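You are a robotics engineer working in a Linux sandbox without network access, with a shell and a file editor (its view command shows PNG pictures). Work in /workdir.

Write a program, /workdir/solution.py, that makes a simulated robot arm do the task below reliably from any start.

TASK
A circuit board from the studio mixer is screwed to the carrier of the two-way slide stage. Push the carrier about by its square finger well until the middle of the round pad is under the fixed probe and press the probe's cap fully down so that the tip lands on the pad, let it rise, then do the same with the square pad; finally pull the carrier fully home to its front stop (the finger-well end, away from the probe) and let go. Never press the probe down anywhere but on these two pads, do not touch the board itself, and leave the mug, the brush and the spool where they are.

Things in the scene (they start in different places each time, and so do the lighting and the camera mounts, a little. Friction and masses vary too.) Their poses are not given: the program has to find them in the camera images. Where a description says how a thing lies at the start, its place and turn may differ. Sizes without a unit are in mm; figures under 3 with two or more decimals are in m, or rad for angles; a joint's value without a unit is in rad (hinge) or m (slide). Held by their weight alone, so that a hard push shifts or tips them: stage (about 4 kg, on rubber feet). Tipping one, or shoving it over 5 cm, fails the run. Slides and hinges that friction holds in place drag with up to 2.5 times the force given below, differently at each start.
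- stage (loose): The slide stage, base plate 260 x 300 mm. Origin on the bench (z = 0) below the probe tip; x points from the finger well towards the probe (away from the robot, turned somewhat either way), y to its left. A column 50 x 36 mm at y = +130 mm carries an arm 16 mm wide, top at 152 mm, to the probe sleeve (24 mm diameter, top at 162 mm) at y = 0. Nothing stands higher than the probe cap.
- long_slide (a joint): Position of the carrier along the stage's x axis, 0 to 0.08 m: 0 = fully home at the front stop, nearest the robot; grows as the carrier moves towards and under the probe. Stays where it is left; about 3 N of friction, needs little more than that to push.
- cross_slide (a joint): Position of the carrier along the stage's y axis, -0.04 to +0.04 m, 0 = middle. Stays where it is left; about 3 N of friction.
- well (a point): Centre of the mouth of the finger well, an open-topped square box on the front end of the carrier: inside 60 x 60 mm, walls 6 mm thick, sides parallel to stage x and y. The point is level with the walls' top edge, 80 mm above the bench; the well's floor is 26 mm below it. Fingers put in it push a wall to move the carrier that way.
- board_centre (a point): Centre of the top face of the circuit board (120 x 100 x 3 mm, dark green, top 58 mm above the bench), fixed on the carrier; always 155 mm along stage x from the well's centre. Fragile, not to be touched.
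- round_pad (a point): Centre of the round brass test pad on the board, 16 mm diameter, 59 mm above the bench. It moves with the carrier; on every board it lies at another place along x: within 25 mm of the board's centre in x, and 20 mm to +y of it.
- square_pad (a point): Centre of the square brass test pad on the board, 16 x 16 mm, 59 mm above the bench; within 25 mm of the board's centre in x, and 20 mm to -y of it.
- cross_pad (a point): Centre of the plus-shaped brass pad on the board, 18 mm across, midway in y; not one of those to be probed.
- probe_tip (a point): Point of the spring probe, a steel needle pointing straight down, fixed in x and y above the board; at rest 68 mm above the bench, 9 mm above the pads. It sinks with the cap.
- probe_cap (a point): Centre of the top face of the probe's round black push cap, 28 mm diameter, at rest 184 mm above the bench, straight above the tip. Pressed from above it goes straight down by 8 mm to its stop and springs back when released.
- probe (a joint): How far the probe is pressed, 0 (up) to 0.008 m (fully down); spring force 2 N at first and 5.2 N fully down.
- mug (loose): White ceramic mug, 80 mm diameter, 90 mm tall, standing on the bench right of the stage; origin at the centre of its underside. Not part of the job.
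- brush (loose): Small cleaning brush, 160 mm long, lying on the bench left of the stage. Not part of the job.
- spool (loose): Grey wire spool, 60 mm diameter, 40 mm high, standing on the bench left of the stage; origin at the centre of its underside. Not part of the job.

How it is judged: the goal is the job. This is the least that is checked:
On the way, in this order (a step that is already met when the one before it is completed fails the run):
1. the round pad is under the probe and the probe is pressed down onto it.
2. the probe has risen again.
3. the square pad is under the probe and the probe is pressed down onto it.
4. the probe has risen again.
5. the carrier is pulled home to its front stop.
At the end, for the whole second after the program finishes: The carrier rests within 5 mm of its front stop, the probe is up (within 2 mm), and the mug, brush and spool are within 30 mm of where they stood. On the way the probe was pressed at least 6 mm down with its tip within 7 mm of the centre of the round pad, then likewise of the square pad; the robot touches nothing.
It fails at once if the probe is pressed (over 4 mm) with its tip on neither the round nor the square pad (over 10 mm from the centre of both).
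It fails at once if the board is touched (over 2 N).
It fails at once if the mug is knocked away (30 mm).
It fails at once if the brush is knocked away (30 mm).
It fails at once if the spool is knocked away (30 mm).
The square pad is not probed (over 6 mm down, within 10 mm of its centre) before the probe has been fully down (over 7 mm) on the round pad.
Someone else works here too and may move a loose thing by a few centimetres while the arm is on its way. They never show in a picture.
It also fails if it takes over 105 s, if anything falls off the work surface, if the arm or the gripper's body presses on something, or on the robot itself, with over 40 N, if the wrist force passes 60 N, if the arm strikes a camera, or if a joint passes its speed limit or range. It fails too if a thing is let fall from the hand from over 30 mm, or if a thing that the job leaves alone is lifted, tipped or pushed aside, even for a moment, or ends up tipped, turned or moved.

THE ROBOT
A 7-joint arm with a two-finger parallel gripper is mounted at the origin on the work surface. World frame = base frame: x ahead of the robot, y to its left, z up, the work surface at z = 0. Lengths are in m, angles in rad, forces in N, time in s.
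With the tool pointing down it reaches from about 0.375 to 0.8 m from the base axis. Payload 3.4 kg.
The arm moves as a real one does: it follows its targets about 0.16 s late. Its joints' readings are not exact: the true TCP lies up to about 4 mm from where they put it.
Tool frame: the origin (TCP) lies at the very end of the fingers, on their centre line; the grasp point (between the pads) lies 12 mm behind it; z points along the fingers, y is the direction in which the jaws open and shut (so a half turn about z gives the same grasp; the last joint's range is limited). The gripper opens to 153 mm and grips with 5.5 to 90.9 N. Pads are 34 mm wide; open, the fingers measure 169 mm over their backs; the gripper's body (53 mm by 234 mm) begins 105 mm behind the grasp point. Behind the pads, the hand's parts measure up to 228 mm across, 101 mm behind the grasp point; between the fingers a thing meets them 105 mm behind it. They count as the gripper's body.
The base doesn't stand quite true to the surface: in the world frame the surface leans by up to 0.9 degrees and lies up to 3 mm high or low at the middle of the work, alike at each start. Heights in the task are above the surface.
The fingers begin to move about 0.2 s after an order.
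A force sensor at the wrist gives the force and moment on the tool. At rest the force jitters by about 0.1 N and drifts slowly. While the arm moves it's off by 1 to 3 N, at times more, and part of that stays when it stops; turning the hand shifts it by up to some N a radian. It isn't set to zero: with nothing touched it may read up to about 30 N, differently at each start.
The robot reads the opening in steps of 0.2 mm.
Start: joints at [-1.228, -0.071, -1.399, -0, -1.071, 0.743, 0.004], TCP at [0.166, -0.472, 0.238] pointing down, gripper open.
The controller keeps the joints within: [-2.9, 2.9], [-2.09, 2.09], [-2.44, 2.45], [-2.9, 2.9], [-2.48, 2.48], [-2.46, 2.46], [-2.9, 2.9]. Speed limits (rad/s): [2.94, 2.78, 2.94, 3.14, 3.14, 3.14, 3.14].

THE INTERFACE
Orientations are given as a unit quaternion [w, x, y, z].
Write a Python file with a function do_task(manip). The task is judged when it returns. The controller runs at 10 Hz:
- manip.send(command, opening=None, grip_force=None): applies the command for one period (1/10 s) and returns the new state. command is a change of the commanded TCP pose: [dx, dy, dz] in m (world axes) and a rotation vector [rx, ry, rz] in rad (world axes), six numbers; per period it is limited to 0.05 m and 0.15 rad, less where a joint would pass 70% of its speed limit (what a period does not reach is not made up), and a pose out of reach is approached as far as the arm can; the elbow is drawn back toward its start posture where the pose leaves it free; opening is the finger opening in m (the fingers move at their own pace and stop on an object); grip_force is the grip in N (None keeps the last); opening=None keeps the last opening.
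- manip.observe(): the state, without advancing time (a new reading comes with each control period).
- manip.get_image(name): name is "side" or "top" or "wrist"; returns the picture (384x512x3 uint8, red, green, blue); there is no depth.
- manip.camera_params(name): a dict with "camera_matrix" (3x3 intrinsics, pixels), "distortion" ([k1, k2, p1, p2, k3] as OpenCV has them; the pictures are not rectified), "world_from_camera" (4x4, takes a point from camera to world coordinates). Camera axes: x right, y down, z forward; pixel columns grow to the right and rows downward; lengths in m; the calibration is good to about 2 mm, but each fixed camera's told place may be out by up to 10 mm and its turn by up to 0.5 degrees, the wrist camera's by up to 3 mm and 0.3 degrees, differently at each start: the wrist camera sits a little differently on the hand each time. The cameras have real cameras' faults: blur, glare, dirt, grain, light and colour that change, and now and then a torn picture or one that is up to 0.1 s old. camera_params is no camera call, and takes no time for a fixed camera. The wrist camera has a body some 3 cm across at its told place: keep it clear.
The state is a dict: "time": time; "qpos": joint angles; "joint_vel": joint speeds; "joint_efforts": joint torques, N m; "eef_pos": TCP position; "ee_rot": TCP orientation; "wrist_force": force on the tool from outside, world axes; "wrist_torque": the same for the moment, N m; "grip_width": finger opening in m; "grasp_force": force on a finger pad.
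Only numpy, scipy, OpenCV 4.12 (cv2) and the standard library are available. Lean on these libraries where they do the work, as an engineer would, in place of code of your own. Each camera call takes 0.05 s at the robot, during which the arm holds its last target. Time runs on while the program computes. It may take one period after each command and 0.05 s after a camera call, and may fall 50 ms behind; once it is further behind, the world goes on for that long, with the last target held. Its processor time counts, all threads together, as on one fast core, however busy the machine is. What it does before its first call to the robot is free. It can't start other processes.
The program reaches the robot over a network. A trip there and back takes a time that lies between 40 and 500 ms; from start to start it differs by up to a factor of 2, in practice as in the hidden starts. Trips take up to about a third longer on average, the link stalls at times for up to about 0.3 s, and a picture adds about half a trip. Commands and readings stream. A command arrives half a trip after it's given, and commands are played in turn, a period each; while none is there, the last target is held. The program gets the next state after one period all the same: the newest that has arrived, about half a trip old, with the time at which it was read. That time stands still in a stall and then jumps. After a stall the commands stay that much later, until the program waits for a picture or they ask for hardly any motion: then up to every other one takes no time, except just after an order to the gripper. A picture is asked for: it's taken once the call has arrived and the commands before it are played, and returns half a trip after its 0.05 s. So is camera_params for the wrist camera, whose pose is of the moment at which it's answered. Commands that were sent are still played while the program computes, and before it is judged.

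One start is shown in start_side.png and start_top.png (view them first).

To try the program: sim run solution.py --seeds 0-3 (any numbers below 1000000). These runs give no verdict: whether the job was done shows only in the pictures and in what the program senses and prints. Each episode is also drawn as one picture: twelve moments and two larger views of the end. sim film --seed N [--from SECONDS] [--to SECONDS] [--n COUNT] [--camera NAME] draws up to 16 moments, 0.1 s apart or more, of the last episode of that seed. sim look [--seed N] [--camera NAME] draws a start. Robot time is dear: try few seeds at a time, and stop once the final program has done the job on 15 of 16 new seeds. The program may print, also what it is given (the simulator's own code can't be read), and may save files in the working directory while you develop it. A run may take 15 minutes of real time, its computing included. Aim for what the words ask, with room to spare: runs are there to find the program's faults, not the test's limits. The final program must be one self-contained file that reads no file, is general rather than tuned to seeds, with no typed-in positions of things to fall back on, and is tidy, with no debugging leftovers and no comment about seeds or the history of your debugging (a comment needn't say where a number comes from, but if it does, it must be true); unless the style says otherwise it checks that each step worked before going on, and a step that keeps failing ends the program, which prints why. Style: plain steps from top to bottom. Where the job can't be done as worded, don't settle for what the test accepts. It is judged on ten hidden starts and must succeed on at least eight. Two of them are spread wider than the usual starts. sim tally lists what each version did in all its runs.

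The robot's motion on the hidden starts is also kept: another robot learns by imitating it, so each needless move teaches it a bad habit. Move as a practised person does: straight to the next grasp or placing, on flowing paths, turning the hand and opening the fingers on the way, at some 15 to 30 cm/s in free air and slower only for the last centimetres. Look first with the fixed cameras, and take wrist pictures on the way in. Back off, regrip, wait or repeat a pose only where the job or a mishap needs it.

View /workdir/start_side.png

View /workdir/start_top.png

```bash
cd /workdir; ls -la; sim --help; sim run --help; sim look --help; sim film --help; nproc; python3 -c "import cv2,scipy,numpy;print(cv2.__version__,scipy.__version__,numpy.__version__)"
```

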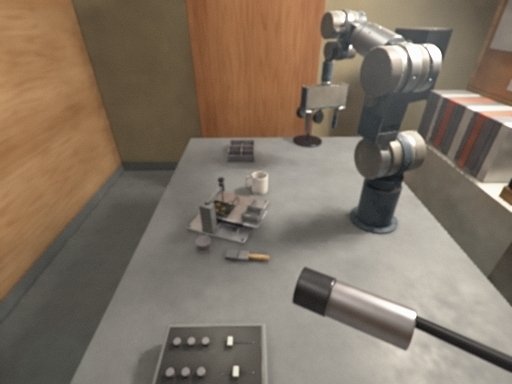

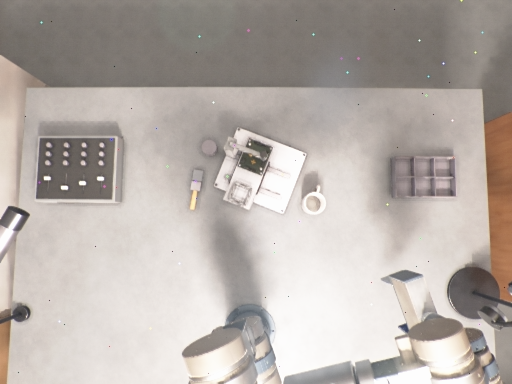

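```text
total 484
drwxr-xr-x  3 agent agent   4096 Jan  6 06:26 .
drwxr-xr-x 23 root  root    4096 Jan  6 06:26 ..
drwxr-xr-x  2 agent agent   4096 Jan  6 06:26 pics
-rw-r--r--  1 agent agent 256043 Jan  1  1970 start_side.png
-rw-r--r--  1 agent agent 223332 Jan  1  1970 start_top.png
usage: sim [-h] {run,look,film,tally} ...

positional arguments:
  {run,look,film,tally}

options:
  -h, --help            show this help message and exit
usage: sim run [-h] [--seeds SEEDS] [--film] program

positional arguments:
  program

options:
  -h, --help     show this help message and exit
  --seeds SEEDS
  --film
usage: sim look [-h] [--seed SEED] [--camera CAMERA]

options:
  -h, --help       show this help message and exit
  --seed SEED
  --camera CAMERA
usage: sim film [-h] [--seed SEED] [--from START] [--to STOP] [--n N]
                [--camera CAMERA]

options:
  -h, --help       show this help message and exit
  --seed SEED
  --from START
  --to STOP
  --n N
  --camera CAMERA
4
4.12.0 1.16.1 2.3.5
```

```bash
cd /workdir; cat > p0.py <<'E'
import numpy as np, cv2, pickle
def do_task(manip):
    np.set_printoptions(precision=4,suppress=True)
    s=manip.observe(); print(s)
    d={}
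    for n in ["top","side","wrist"]:
        im=manip.get_image(n); p=manip.camera_params(n); print(n,p, manip.observe()['time'])
        d[n]=(im,p)
        cv2.imwrite(f"p0_{n}.png",im[...,::-1])
E
sim run p0.py --seeds 0; for i in 1 2 3 4 5 6; do sim look --seed $i --camera top; done; ls pics
```

```text
seed 0: ran (2.65 s)
  peaks (forces smoothed over 0.04 s; joint_speed as a share of its limit): {'wrist_N': 0.06, 'joint_speed': 0.0}
  printed:
    {'time': 0.0, 'qpos': array([-1.2283, -0.0705, -1.3995,  0.0001, -1.0712,  0.7428,  0.0037]), 'joint_vel': array([-0.0008, -0.0003, -0.0002,  0.0001, -0.0003,  0.0006, -0.    ]), 'joint_efforts': array([  0.2481, -37.3708,  41.2375,  -1.3339,   3.212 ,   0.0477,
             0.0061]), 'eef_pos': array([ 0.166 , -0.4711,  0.2378]), 'ee_rot': array([-0.0006,  0.5778,  0.8162,  0.0004]), 'wrist_force': array([  6.4668,  12.447 , -20.8499]), 'wrist_torque': array([ 0.4266, -0.4248, -0.1249]), 'grasp_force': 0.0, 'grip_width': 0.152945}
    top {'camera_matrix': array([[348.048,   0.   , 253.94 ],
           [  0.   , 347.568, 191.628],
           [  0.   ,   0.   ,   1.   ]]), 'distortion': array([-0.0553,  0.0612, -0.0003,  0.0012, -0.0208]), 'world_from_camera': array([[-0.0102, -0.9964,  0.0842,  0.417 ],
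           [-0.9999,  0.0096, -0.0068, -0.0212],
           [ 0.0059, -0.0843, -0.9964,  1.3772],
           [ 0.    ,  0.    ,  0.    ,  1.    ]])} 0.2583
    side {'camera_matrix': array([[278.592 ,   0.    , 259.2333],
           [  0.    , 278.592 , 194.8707],
           [  0.    ,   0.    ,   1.    ]]), 'distortion': array([0., 0., 0., 0., 0.]), 'world_from_camera': array([[-0.9991, -0.0392,  0.0148,  0.505 ],
           [-0.0335,  0.535 , -0.8442,  0.9385],
           [ 0.0252, -0.844 , -0.5358,  0.7356],
           [ 0.    ,  0.    ,  0.    ,  1.    ]])} 0.6667
    wrist {'camera_matrix': array([[345.92,   0.  , 256.3 ],
           [  0.  , 345.76, 191.82],
           [  0.  ,   0.  ,   1.  ]]), 'distortion': array([-0.028 ,  0.0185,  0.    ,  0.    ,  0.    ]), 'world_from_camera': array([[-0.9426, -0.3235, -0.0828,  0.1797],
           [-0.3339,  0.9124,  0.2366, -0.553 ],
           [-0.001 ,  0.2506, -0.9681,  0.446 ],
           [ 0.    ,  0.    ,  0.    ,  1.    ]])} 1.2417
1 run
picture: /workdir/pics/look_1.png
picture: /workdir/pics/look_2.png
picture: /workdir/pics/look_3.png
picture: /workdir/pics/look_4.png
picture: /workdir/pics/look_5.png
picture: /workdir/pics/look_6.png
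look_1.png
look_2.png
look_3.png
look_4.png
look_5.png
look_6.png
```

```bash
cd /workdir; python3 -c "
import cv2,numpy as np
ims=[cv2.imread(f'pics/look_{i}.png') for i in range(1,7)]
print(ims[0].shape)
cv2.imwrite('m.png',np.vstack([np.hstack(ims[:3]),np.hstack(ims[3:])]))
cv2.imwrite('m2.png',np.vstack([np.hstack([cv2.resize(i[90:260,160:360],None,fx=3,fy=3,interpolation=cv2.INTER_CUBIC) for i in r]) for r in (ims[:3],ims[3:])]))
"
```

View /workdir/m.png

View /workdir/m2.png

View /workdir/p0_wrist.png

```text
(384, 512, 3)
```

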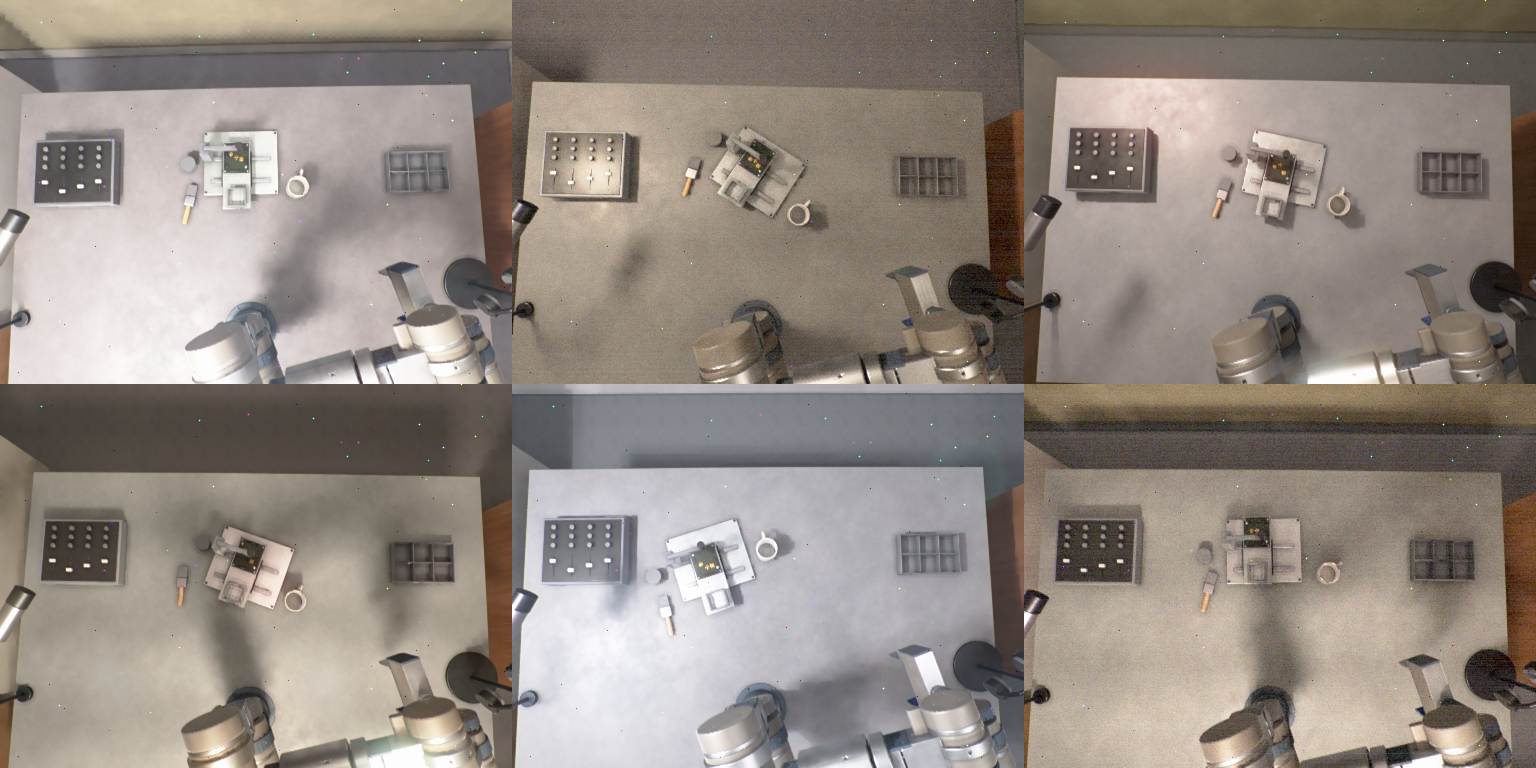

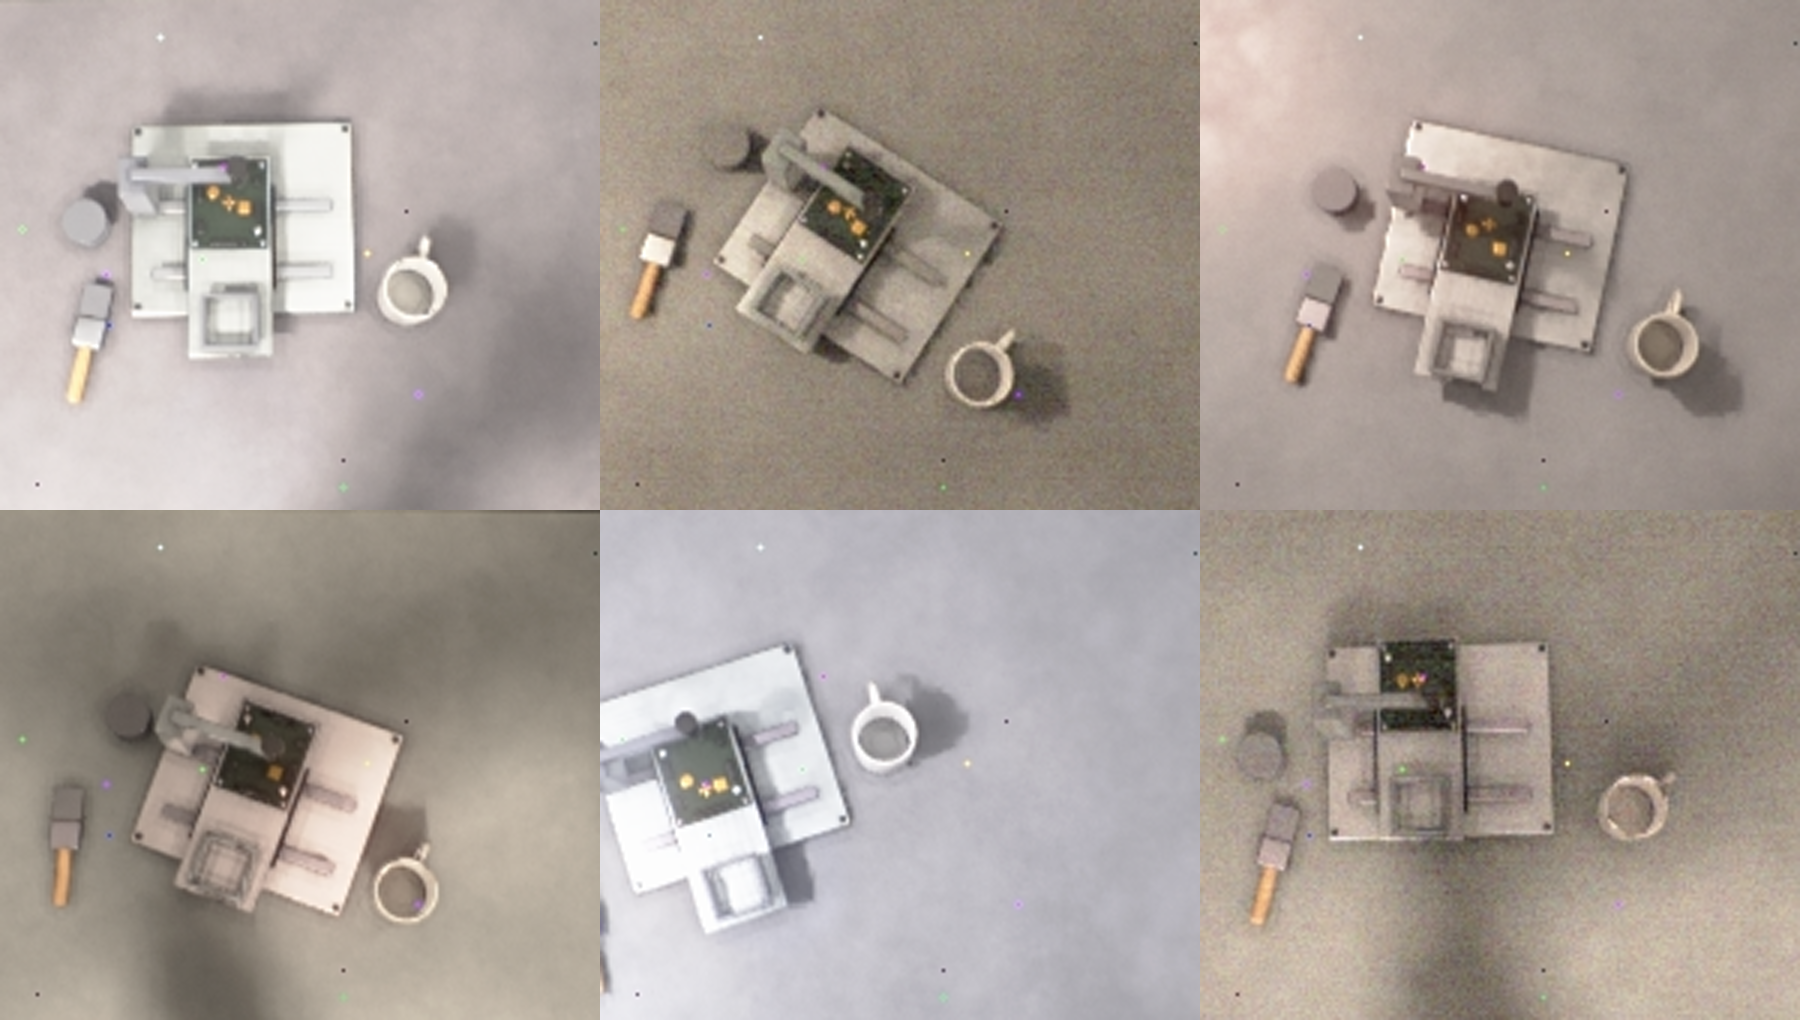

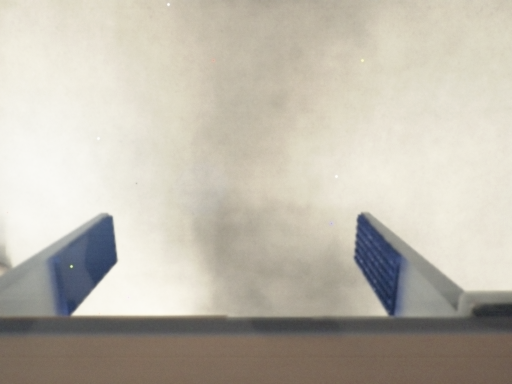

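```bash
cd /workdir; mkdir -p looks; for i in $(seq 7 40); do sim look --seed $i --camera top >/dev/null; done; cp pics/look_*.png looks/
cat > topdet.py <<'E'
import numpy as np, cv2
def project(cam, pts):
    T=np.linalg.inv(cam['world_from_camera'])
    p=np.asarray(pts,float).reshape(-1,3)@T[:3,:3].T+T[:3,3]
    return cv2.projectPoints(p,np.zeros(3),np.zeros(3),cam['camera_matrix'],cam['distortion'])[0].reshape(-1,2)
def coarse(im,cam):
    res=0.004
    xs=np.arange(0.25,0.95,res); ys=np.arange(-0.45,0.45,res)
    X,Y=np.meshgrid(xs,ys)
    uv=project(cam,np.stack([X,Y,0*X+0.058],-1)).reshape(*X.shape,2).astype(np.float32)
    v=cv2.remap(cv2.medianBlur(im,3),uv,None,cv2.INTER_LINEAR,borderMode=cv2.BORDER_REPLICATE)
    g=np.log(v[...,2].astype(np.float32)+10)
    n=24
    a,b=np.meshgrid(np.arange(-n,n+1)*res,np.arange(-n,n+1)*res)
    best=(-9,)
    for yaw in np.radians(np.arange(-50,51,2.5)):
        u=a*np.cos(yaw)+b*np.sin(yaw); w=-a*np.sin(yaw)+b*np.cos(yaw)
        ins=(abs(u)<.058)&(abs(w)<.048)
        sides=[(u>.062)&(u<.08)&(abs(w)<.05),(u<-.062)&(u>-.08)&(abs(w)<.05),(w>.052)&(w<.07)&(abs(u)<.06),(w<-.052)&(w>-.07)&(abs(u)<.06)]
        f=lambda m: cv2.filter2D(g,-1,(m/m.sum()).astype(np.float32))
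        i=f(ins); s=np.array([f(m)-i for m in sides])
        sc=s.mean(0)+0.5*s.min(0)
        k=np.unravel_index(sc.argmax(),sc.shape)
        if sc[k]>best[0]: best=(sc[k],X[k],Y[k],yaw)
    return best
if __name__=="__main__":
    cam=dict(camera_matrix=np.array([[348.048,0,253.94],[0,347.568,191.628],[0,0,1]]),distortion=np.array([-0.0553,0.0612,-0.0003,0.0012,-0.0208]),world_from_camera=np.array([[-0.0102,-0.9964,0.0842,0.417],[-0.9999,0.0096,-0.0068,-0.0212],[0.0059,-0.0843,-0.9964,1.3772],[0,0,0,1]]))
    out=[]
    import time
    for i in range(1,41):
        im=cv2.imread(f'looks/look_{i}.png'); t=time.time()
        s,x,y,yaw=coarse(im[...,::-1].copy(),cam); print(i,np.round([s,x,y,np.degrees(yaw),time.time()-t],3))
        R=np.array([[np.cos(yaw),-np.sin(yaw)],[np.sin(yaw),np.cos(yaw)]])
        c=np.array([[.06,.05],[.06,-.05],[-.06,-.05],[-.06,.05]])@R.T+[x,y]
        uv=project(cam,np.c_[c,[.058]*4]); m=uv.mean(0).astype(int)-[55,48]
        cr=cv2.resize(im[m[1]:m[1]+110,m[0]:m[0]+110],None,fx=2,fy=2)
        cv2.polylines(cr,[((uv-m+.25)*2).round().astype(np.int32)],True,(0,0,255)); out.append(cr)
    cv2.imwrite('m.png',np.vstack([np.hstack(out[i:i+8]) for i in range(0,40,8)]))
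E
python3 topdet.py
```

View /workdir/m.png

```text
1 [ 0.748  0.662  0.034 -2.5    0.484]
2 [ 7.49e-01  6.58e-01 -2.00e-03 -2.50e+01  4.78e-01]
3 [ 8.89e-01  6.22e-01 -4.20e-02 -5.00e+01  4.85e-01]
4 [ 1.225e+00  6.060e-01 -6.000e-03 -2.000e+01  4.880e-01]
5 [  0.61    0.594   0.19  -12.5     0.503]
6 [0.953 0.698 0.05  0.    0.472]
7 [1.161 0.654 0.214 2.5   0.491]
8 [  1.038   0.638  -0.03  -12.5     0.508]
9 [ 0.695  0.594 -0.058 17.5    0.498]
10 [  0.999   0.662  -0.05  -22.5     0.467]
11 [ 4.06e-01  6.18e-01 -1.40e-02 -2.25e+01  4.95e-01]
12 [0.985 0.574 0.21  2.5   0.497]
13 [  0.43    0.662   0.178 -37.5     0.504]
14 [ 0.669  0.702 -0.006 -5.     0.496]
15 [  0.987   0.658   0.074 -30.      0.479]
16 [  0.931   0.646  -0.134 -27.5     0.507]
17 [ 8.96e-01  6.50e-01  6.00e-03 -4.50e+01  5.00e-01]
18 [  0.692   0.61    0.13  -22.5     0.483]
19 [  0.916   0.642   0.214 -12.5     0.5  ]
20 [ 0.949  0.642 -0.026 10.     0.497]
21 [ 9.00e-01  5.74e-01  2.00e-03 -2.25e+01  4.93e-01]
22 [ 0.904  0.654 -0.03  -2.5    0.489]
23 [  1.057   0.646  -0.034 -25.      0.512]
24 [ 1.098  0.622 -0.146 -2.5    0.507]
25 [ 0.565  0.638 -0.102  5.     0.52 ]
26 [ 0.76   0.638 -0.086  0.     0.478]
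27 [0.92  0.69  0.03  0.    0.507]
28 [ 7.54e-01  6.70e-01  6.00e-03 -2.00e+01  5.13e-01]
29 [ 1.01e+00  6.30e-01 -2.00e-03 -2.00e+01  5.02e-01]
30 [  0.89    0.626  -0.082 -22.5     0.485]
31 [ 0.836  0.69  -0.022 20.     0.48 ]
32 [ 0.362  0.65   0.146 25.     0.483]
33 [ 0.952  0.65   0.11  -7.5    0.487]
34 [ 1.091  0.658  0.078 -2.5    0.487]
35 [ 0.917  0.582  0.05  20.     0.476]
36 [ 7.28e-01  6.58e-01  2.00e-03 -1.25e+01  4.86e-01]
37 [ 0.866  0.61  -0.082 12.5    0.495]
38 [ 0.867  0.646 -0.19   0.     0.502]
39 [ 0.557  0.642  0.142 -2.5    0.461]
40 [ 7.88e-01  7.02e-01  1.40e-02 -2.00e+01  4.67e-01]
```

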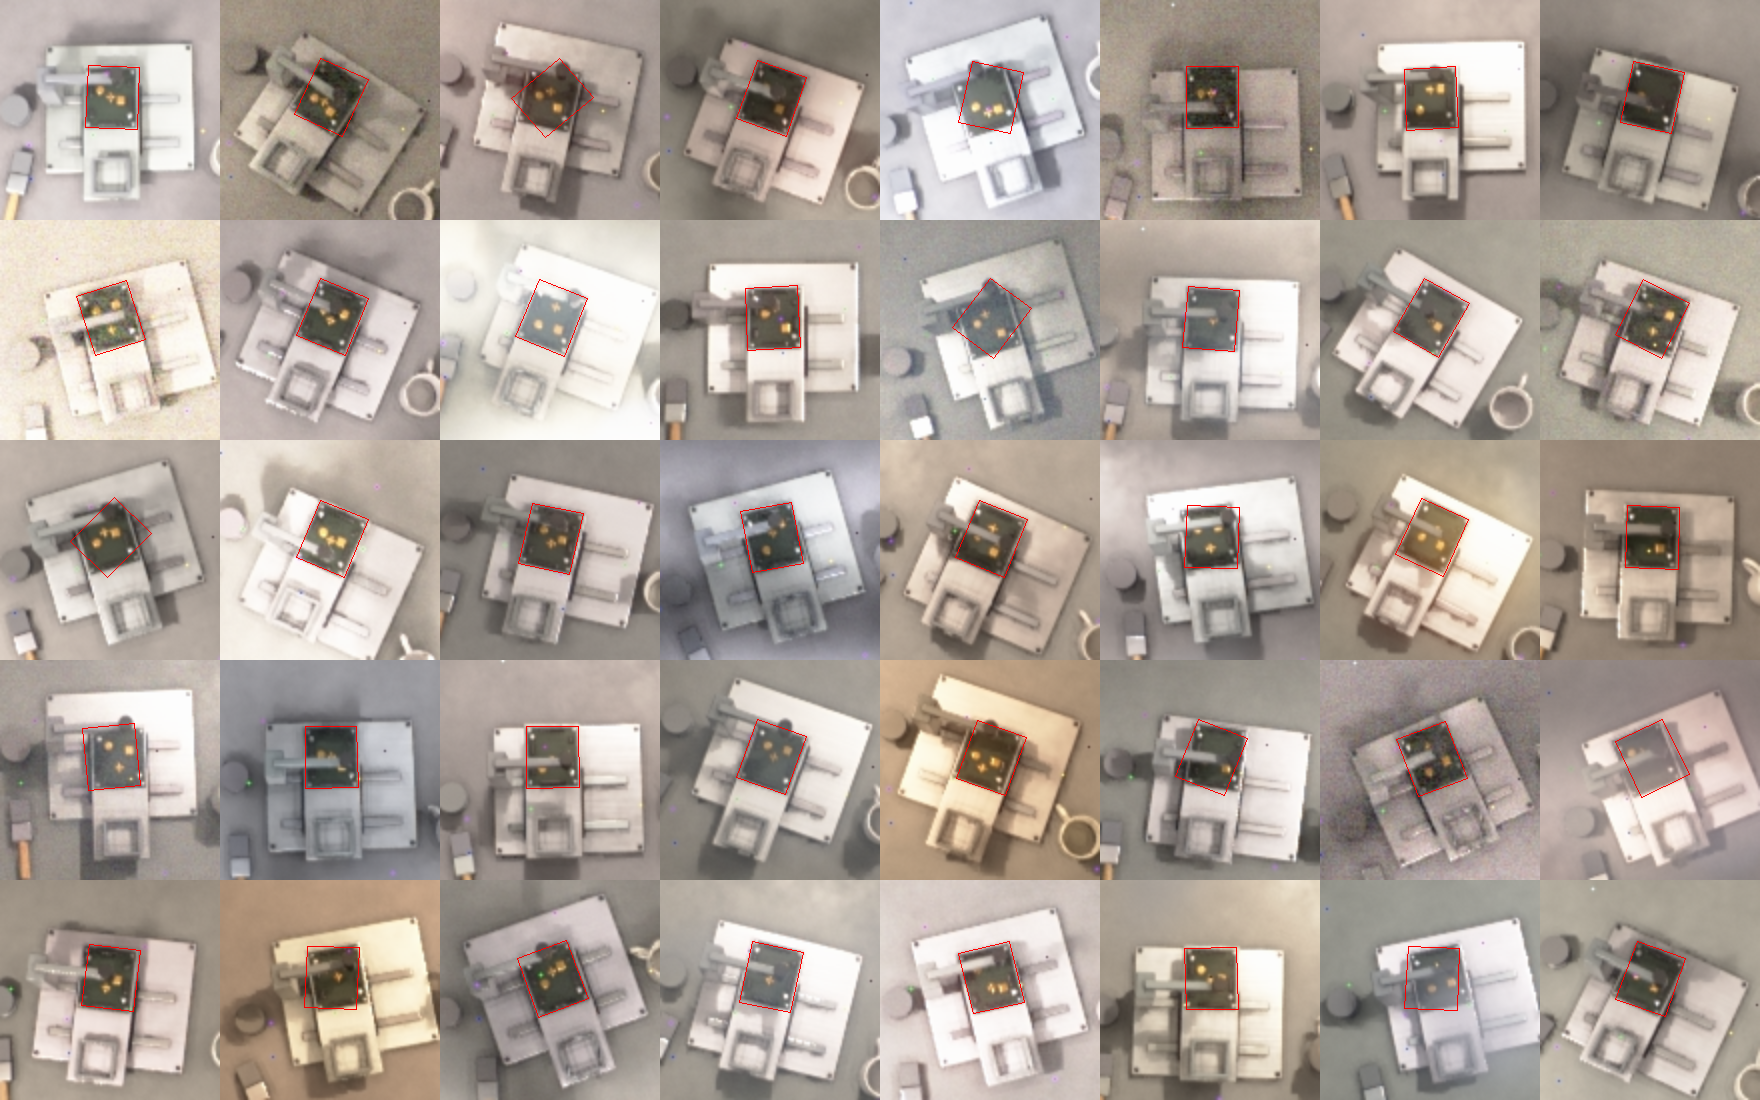

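```bash
cd /workdir; mkdir -p d; cat > ex_common.py <<'E'
import numpy as np, cv2, pickle
from scipy.spatial.transform import Rotation as Rot
def project(cam, pts):
    T=np.linalg.inv(cam['world_from_camera'])
    p=np.asarray(pts,float).reshape(-1,3)@T[:3,:3].T+T[:3,3]
    return cv2.projectPoints(p,np.zeros(3),np.zeros(3),cam['camera_matrix'],cam['distortion'])[0].reshape(-1,2)
def coarse(im,cam):
    res=0.004
    xs=np.arange(0.35,0.9,res); ys=np.arange(-0.4,0.4,res)
    X,Y=np.meshgrid(xs,ys)
    uv=project(cam,np.stack([X,Y,0*X+0.058],-1)).reshape(*X.shape,2).astype(np.float32)
    v=cv2.remap(cv2.medianBlur(im,3),uv,None,cv2.INTER_LINEAR,borderMode=cv2.BORDER_REPLICATE)
    g=np.log(v[...,0].astype(np.float32)+10)
    n=24
    a,b=np.meshgrid(np.arange(-n,n+1)*res,np.arange(-n,n+1)*res)
    def search(yaws):
      best=(-9,)
      for yaw in yaws:
        u=a*np.cos(yaw)+b*np.sin(yaw); w=-a*np.sin(yaw)+b*np.cos(yaw)
        ins=(abs(u)<.058)&(abs(w)<.048)
        sides=[(u>.062)&(u<.08)&(abs(w)<.05),(u<-.062)&(u>-.08)&(abs(w)<.05),(w>.052)&(w<.07)&(abs(u)<.06),(w<-.052)&(w>-.07)&(abs(u)<.06)]
        f=lambda m: cv2.filter2D(g,-1,(m/m.sum()).astype(np.float32))
        i=f(ins); s=np.array([f(m)-i for m in sides])
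        sc=s.mean(0)+0.5*s.min(0)
        k=np.unravel_index(sc.argmax(),sc.shape)
        if sc[k]>best[0]: best=(sc[k],X[k],Y[k],yaw)
      return best
    _,x,y,_=search([-.5,0,.5])
    gs=cv2.GaussianBlur(g,(0,0),1)
    z=cv2.Scharr(gs,-1,1,0)+1j*cv2.Scharr(gs,-1,0,1)
    m=np.hypot(X-x+.04,Y-y)<.19
    yaw=np.angle((z**4/(abs(z)**3+1e-9))[m].sum())/4
    return search([yaw])
def down(yaw): return Rot.from_euler('z',yaw)*Rot.from_matrix([[-1,0,0],[0,1,0],[0,0,-1]])
class Arm:
    def __init__(s,m):
        s.m=m; st=m.observe(); s.p=st['eef_pos'].copy(); s.R=Rot.from_quat(st['ee_rot'],scalar_first=True); s.log=[]; s.pics=[]
    def step(s,p,R,**k):
        st=s.m.send(np.r_[p-s.p,(R*s.R.inv()).as_rotvec()],**k); s.p=np.array(p); s.R=R; s.log.append((p,st)); return st
    def move(s,p,R=None,v=.2,**k):
        R=s.R if R is None else R; p0=s.p.copy(); R0=s.R; rv=(R*R0.inv()).as_rotvec(); p=np.array(p,float)
        n=int(max(np.linalg.norm(p-p0)/v*10,np.linalg.norm(rv)/.08,4))
        for i in range(1,n+1):
            t=i/n; t=t*t*(3-2*t); s.step(p0+(p-p0)*t,Rot.from_rotvec(rv*t)*R0,**k)
    def wait(s,n,**k):
        for i in range(n): s.step(s.p,s.R,**k)
    def pic(s,name='wrist'):
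        im=s.m.get_image(name); c=s.m.camera_params(name); s.pics.append((name,im,c,s.m.observe(),s.p.copy())); return im,c
E
cat ex_common.py > p1.py; cat >> p1.py <<'E'
def do_task(manip):
    np.set_printoptions(precision=4,suppress=True)
    A=Arm(manip)
    _,x,y,yaw=coarse(*A.pic('top')); print(x,y,yaw); A.pic('side')
    def S(a,b,z): return np.array([x+a*np.cos(yaw)-b*np.sin(yaw),y+a*np.sin(yaw)+b*np.cos(yaw),z])
    for p,dy in [(S(-.155,0,.24),0),(S(-.155,0,.16),0),(S(-.155,0,.10),0),(S(-.155,0,.10),.785),(S(-.155,0,.10),-.785),(S(-.155,0,.21),-.785),(S(-.155,0,.21),0),(S(-.08,0,.21),0),(S(0,0,.21),0)]:
        A.move(p,down(yaw+dy),opening=0); A.wait(4); A.pic(); st=manip.observe(); print(st['time'],p,st['eef_pos'],st['qpos'],st['wrist_force'])
    pickle.dump((A.pics,A.log),open('d/p1.pkl','wb'))
    ims=[p[1] for p in A.pics[2:]]
    cv2.imwrite('m.png',np.vstack([np.hstack(ims[i:i+3]) for i in (0,3,6)])[...,::-1])
E
sim run p1.py --seeds 1
```

View /workdir/m.png

```text
seed 1: ran (19.49 s, 0.07 s of it while the program computed)
  peaks (forces smoothed over 0.04 s; joint_speed as a share of its limit): {'wrist_N': 2.41, 'joint_speed': 0.39}
  printed:
    0.6580000000000003 0.05600000000000038 0.015133736
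    4.6417 [0.503  0.0537 0.24  ] [0.5031 0.0532 0.2407] [ 0.1091 -0.0554 -1.3809 -0.0002 -1.0638  0.751   0.0941] [ 3.413  -6.3896 -5.4922]
    5.9667 [0.503  0.0537 0.16  ] [0.5035 0.0532 0.1611] [ 0.1093 -0.0488 -1.5323 -0.0003 -1.0311  0.6248  0.0941] [ 2.7332 -6.2572 -5.4239]
    7.3167 [0.503  0.0537 0.1   ] [0.5035 0.0532 0.101 ] [ 0.1093 -0.0213 -1.6274 -0.0004 -0.993   0.5405  0.0941] [ 3.5186 -6.699  -5.0935]
    9.1417 [0.503  0.0537 0.1   ] [0.5032 0.0533 0.1007] [ 0.1083 -0.0213 -1.6281  0.0008 -0.9918  0.5417 -0.6918] [ 1.1618 -3.444  -5.1761]
    12.0 [0.503  0.0537 0.1   ] [0.503  0.0532 0.1005] [ 0.1102 -0.0213 -1.6286 -0.001  -0.9907  0.543   0.8801] [  3.7896 -10.5317  -5.539 ]
    13.4667 [0.503  0.0537 0.21  ] [0.5029 0.0531 0.2102] [ 0.1102 -0.0566 -1.4424 -0.0013 -1.0518  0.7039  0.8799] [  3.5755 -10.1138  -4.9527]
    15.2833 [0.503  0.0537 0.21  ] [0.5031 0.0533 0.2107] [ 0.1094 -0.0573 -1.4419 -0.0002 -1.0526  0.703   0.0941] [ 3.5102 -6.5431 -5.5041]
    16.65 [0.578  0.0548 0.21  ] [0.5779 0.0543 0.2112] [ 0.097   0.1567 -1.239  -0.0002 -0.9523  0.7914  0.082 ] [ 3.5576 -6.3653 -5.1012]
    18.0333 [0.658 0.056 0.21 ] [0.658  0.0556 0.2111] [ 0.0872  0.3968 -0.9846 -0.0002 -0.8382  0.9202  0.072 ] [ 3.5435 -6.1023 -5.227 ]
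seed 1 drawn, picture: /workdir/pics/film_2_1.png
1 run
```

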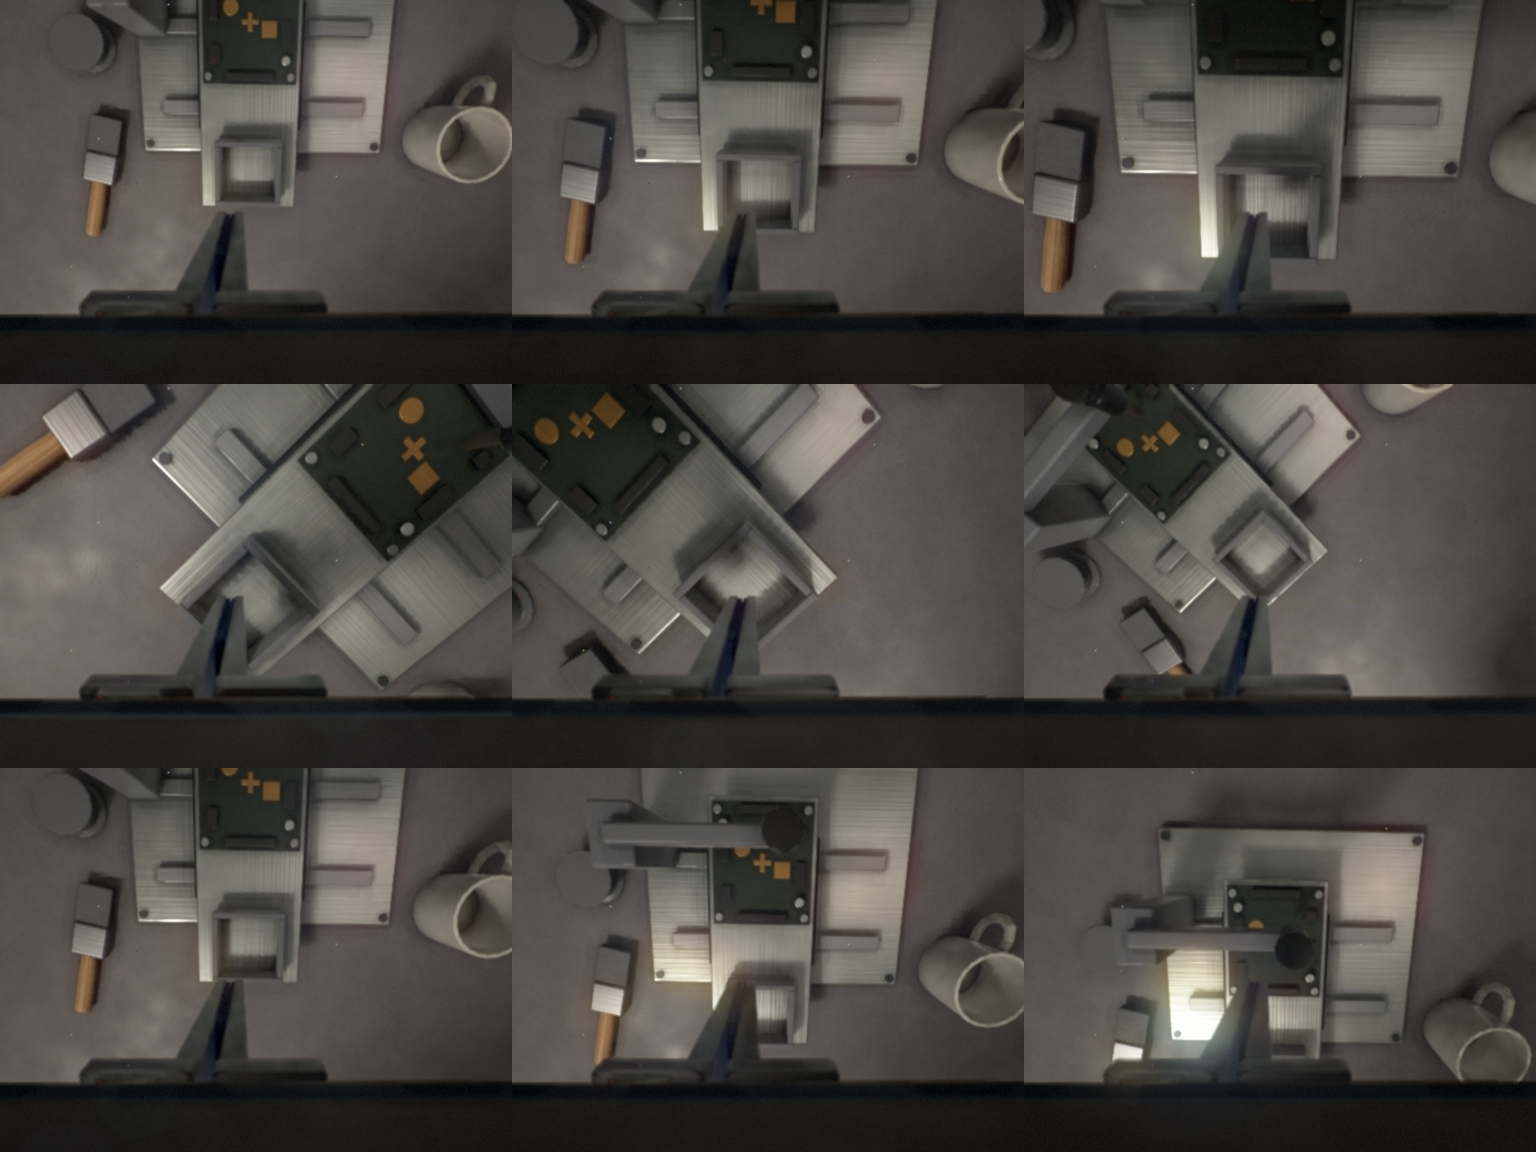

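```bash
cd /workdir; python3 -c "
import pickle,cv2,numpy as np
P,L=pickle.load(open('d/p1.pkl','rb'))
def g(i): 
    im=P[i][1][...,::-1]; return cv2.resize((255*(im/255.)**.6).astype(np.uint8),None,fx=2,fy=2,interpolation=cv2.INTER_CUBIC)
cv2.imwrite('m.png',np.vstack([np.hstack([g(5),g(7)]),np.hstack([g(9),g(10)])]))
for p in P: print(p[2]['world_from_camera'].round(4)[:3].tolist())
"
```

View /workdir/m.png

View /workdir/pics/film_2_1.png

```text
[[-0.02, -0.9954, 0.0932, 0.3946], [-0.9998, 0.02, -0.0007, -0.009], [-0.0011, -0.0932, -0.9956, 1.3952]]
[[-0.9999, 0.0076, 0.0107, 0.5047], [-0.0049, 0.541, -0.841, 0.9524], [-0.0122, -0.841, -0.541, 0.7505]]
[[0.0166, -0.9687, -0.2479, 0.5844], [-0.9999, -0.0163, -0.0033, 0.0401], [-0.0009, 0.2479, -0.9688, 0.449]]
[[0.0168, -0.9688, -0.2471, 0.5847], [-0.9999, -0.0165, -0.0034, 0.0402], [-0.0008, 0.2471, -0.969, 0.3696]]
[[0.0168, -0.9688, -0.2472, 0.5846], [-0.9999, -0.0165, -0.0034, 0.0402], [-0.0008, 0.2472, -0.969, 0.3095]]
[[0.7186, -0.6736, -0.1728, 0.5699], [-0.6954, -0.6963, -0.1775, 0.1015], [-0.0007, 0.2477, -0.9688, 0.3091]]
[[-0.6949, -0.6968, -0.1779, 0.5514], [-0.7191, 0.673, 0.1729, -0.0135], [-0.0007, 0.2481, -0.9687, 0.3089]]
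[[-0.6949, -0.6966, -0.1784, 0.5514], [-0.7191, 0.6732, 0.1726, -0.0135], [-0.0002, 0.2482, -0.9687, 0.4186]]
[[0.0169, -0.9686, -0.2479, 0.5845], [-0.9999, -0.0165, -0.0034, 0.0402], [-0.0008, 0.2479, -0.9688, 0.4191]]
[[0.0166, -0.9689, -0.2471, 0.6591], [-0.9999, -0.0163, -0.0032, 0.0412], [-0.001, 0.2471, -0.969, 0.4196]]
[[0.0168, -0.9688, -0.2471, 0.7391], [-0.9999, -0.0165, -0.0033, 0.0426], [-0.0009, 0.2472, -0.969, 0.4197]]
```

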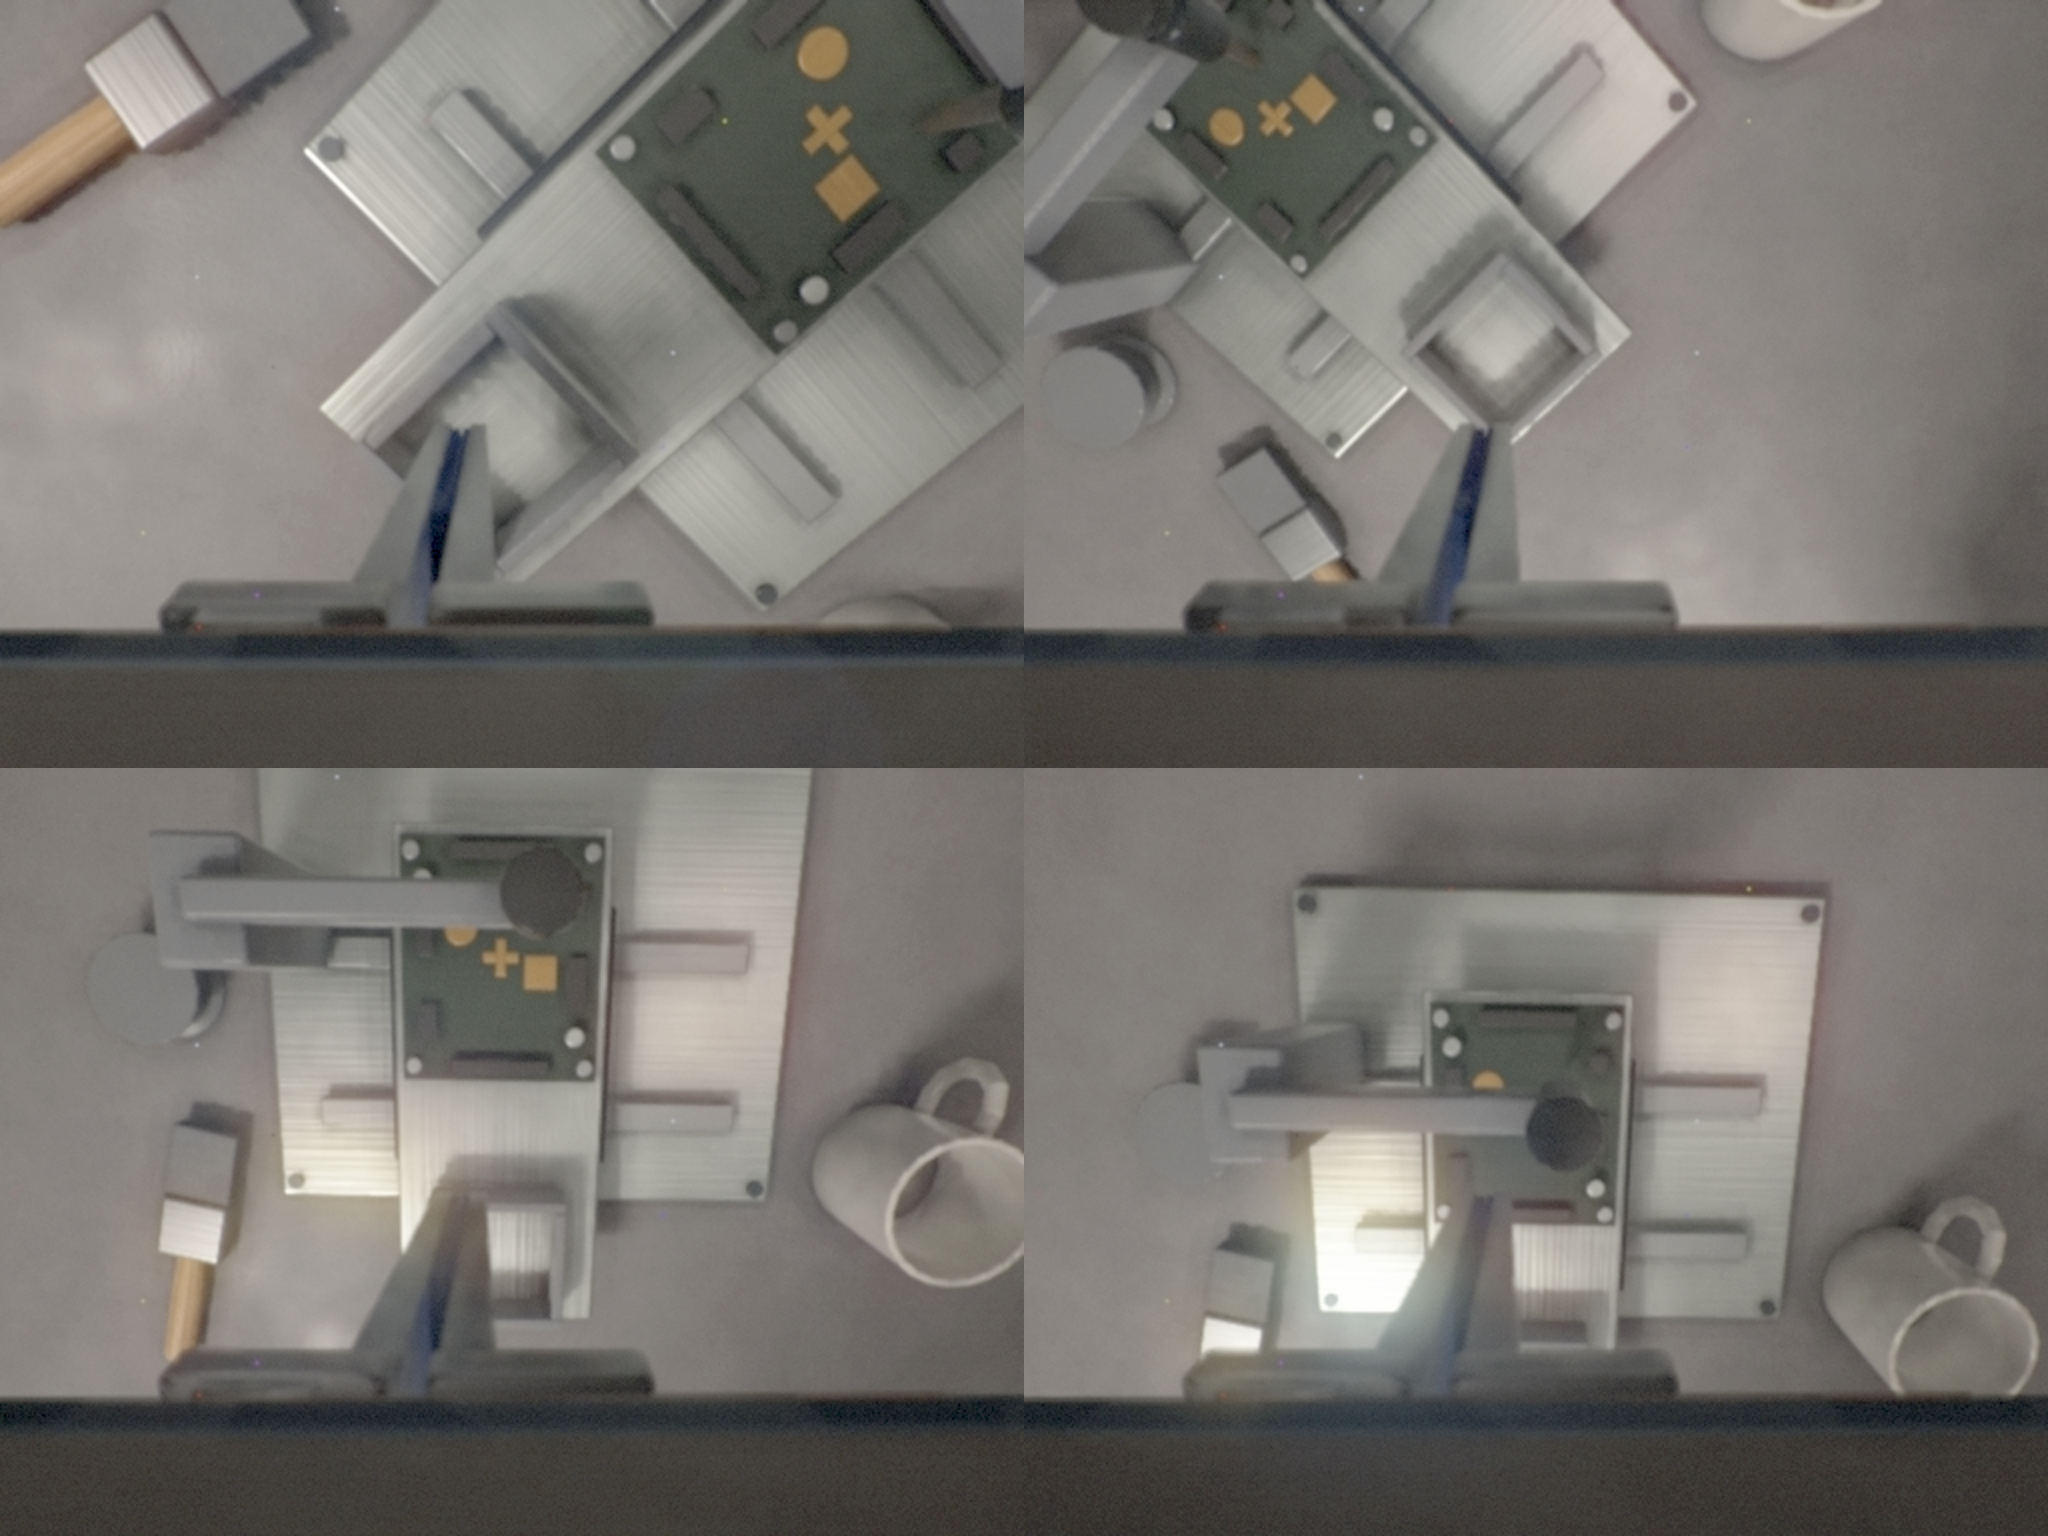

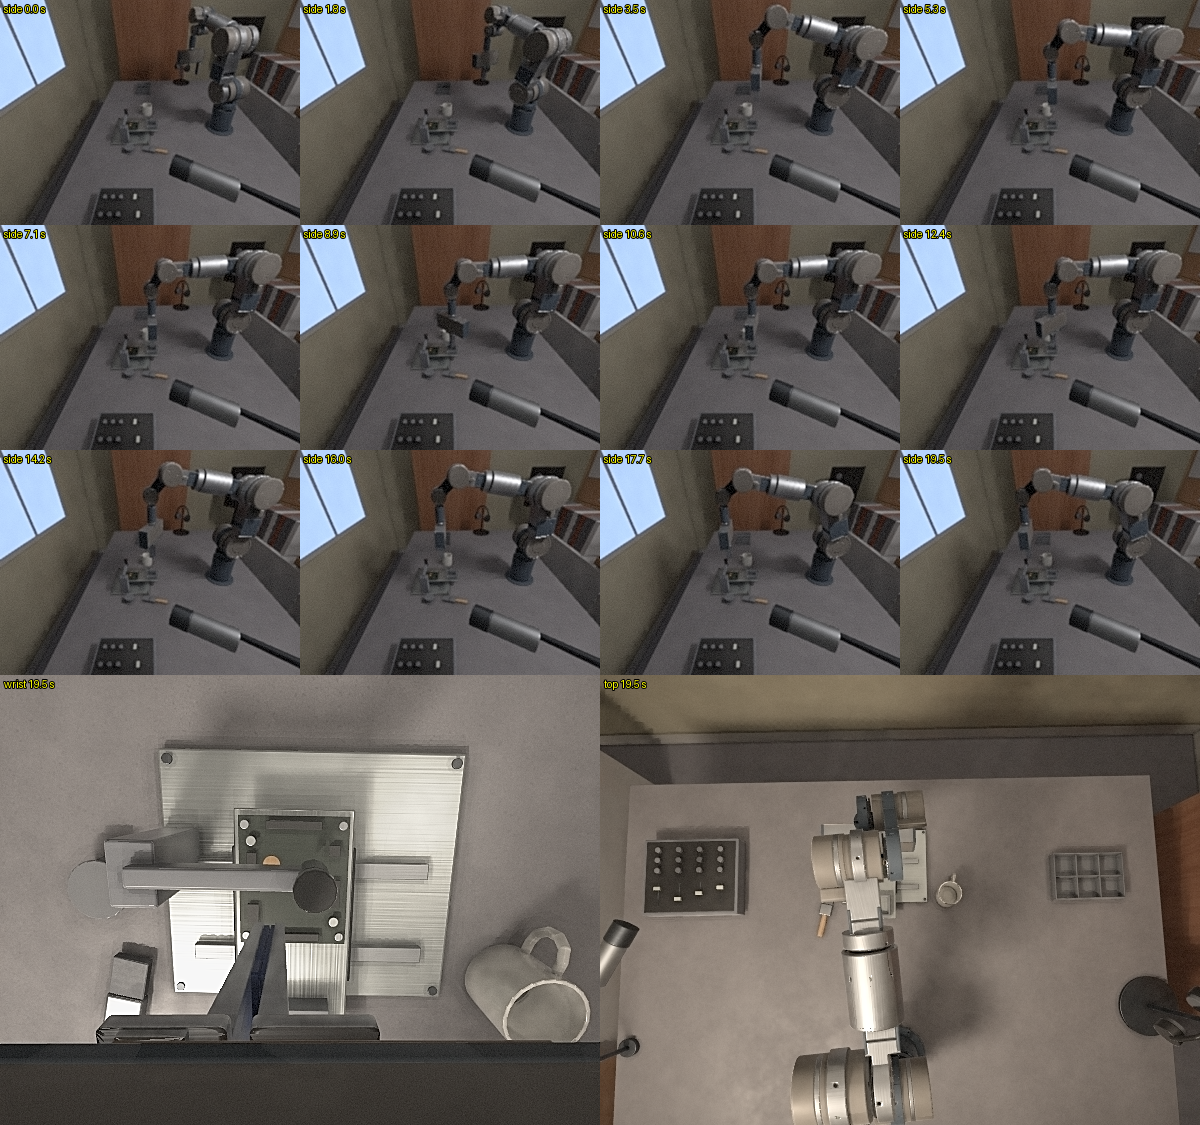

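```bash
cd /workdir; cat > tri.py <<'E'
import pickle,cv2,numpy as np
from ex_common import *
from scipy.optimize import least_squares
np.set_printoptions(precision=1,suppress=True)
P,L=pickle.load(open('d/p1.pkl','rb'))
# hand picks on the 2x mosaic
off={5:(0,0),7:(1024,0),9:(0,768),10:(1024,768)}
F={'psFL':{5:(331,149),7:(1334,440),9:(295,1180),10:(1331,1299)},
'psFR':{5:(766,593),7:(1677,101),9:(754,1188),10:(1767,1307)},
'psBL':{10:(1307,903)},'psBR':{10:(1810,912)},
'pcFL':{5:(305,151),7:(1337,457),9:(286,1193)},'pcFR':{5:(764,611),7:(1696,103),9:(767,1200),10:(1779,1317)},
'bsFL':{5:(622,147),7:(1299,263),9:(414,1065),10:(1443,1212)},
'bsFR':{5:(785,331),7:(1418,135),9:(584,1069),10:(1605,1214)},
'bsBL':{7:(1163,119),9:(411,849),10:(1440,1017)},'bsBR':{9:(593,852),10:(1613,1021)},
'bcFL':{5:(597,152),7:(1300,277),9:(405,1078)},'bcFR':{5:(779,354),7:(1436,138),9:(594,1081),10:(1613,1225)},
'cap':{9:(541,890),10:(1565,1134)},
'round':{5:(823,52),7:(1227,127)},'cross':{5:(827,129),7:(1275,118),9:(500,958)},'sq':{5:(847,188),7:(1314,98),9:(541,973)},
'tip':{5:(922,129),7:(1260,66)},
'carFL':{5:(321,408)},'carFR':{7:(1631,333),9:(588,1317)},
'rail1Rf':{5:(810,520),9:(732,1130),10:(1746,1256)},'rail1Rb':{5:(838,490),9:(733,1104),10:(1748,1233)},
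'rail2Rf':{5:(978,386),9:(746,972),10:(1762,1113)},
'armLb':{9:(182,878),10:(1230,1093)},'armLf':{9:(186,918),10:(1234,1127)},
'colLb':{9:(150,832),10:(1198,1048)},'colLf':{9:(163,968),10:(1210,1162)},
}
X={}
for k,o in F.items():
    if len(o)<2: continue
    f=lambda x: np.concatenate([project(P[i][2],x)[0]-((np.array(uv)-off[i])/2-.25) for i,uv in o.items()])
    r=least_squares(f,[.6,0,.05]); X[k]=r.x; X[k+'_']=np.abs(r.fun).max()
d=X['psFL']-X['psFR']; yaw=np.arctan2(-d[0],d[1]); print(yaw,X['cap'])
R=Rot.from_euler('z',yaw).inv()
for k in F:
    if k in X: print(k,R.apply(X[k]-X['cap']*[1,1,0])*1000,round(X[k+'_'],1))
E
python3 tri.py
```

```text
0.002490088027566456 [0.7 0.  0.2]
psFL [-150.2  138.4   16.8] 3.5
psFR [-150.2 -139.5   18.5] 2.5
pcFL [-157.5  142.6   24.6] 2.5
pcFR [-157.6 -147.5   17.6] 2.2
bsFL [-73.3  59.   62.4] 3.7
bsFR [-73.2 -28.9  63.5] 3.3
bsBL [32.9 61.9 42. ] 2.6
bsBR [ 31.6 -28.5  64.2] 0.1
bcFL [-80.4  63.3  65.6] 4.5
bcFR [-79.9 -34.2  62.6] 3.6
cap [  0.    0.  185.4] 0.6
round [-6.2 34.4 63.2] 4.4
cross [-19.2  14.7  61.8] 4.2
sq [-26.1  -5.6  61.7] 3.8
tip [-7.5 -1.  85. ] 4.1
carFR [-214.9  -36.5   60.8] 0.0
rail1Rf [-114.2 -122.6   20.6] 1.4
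rail1Rb [ -97.3 -120.6   21.6] 0.6
rail2Rf [ -23.3 -122.5   22.5] 1.5
armLb [  6.8 131.  150.3] 0.2
armLf [ -7.2 131.2 149.4] 0.3
colLb [ 23.6 145.  143.1] 0.3
colLf [-25.4 148.3 136.9] 0.0
```

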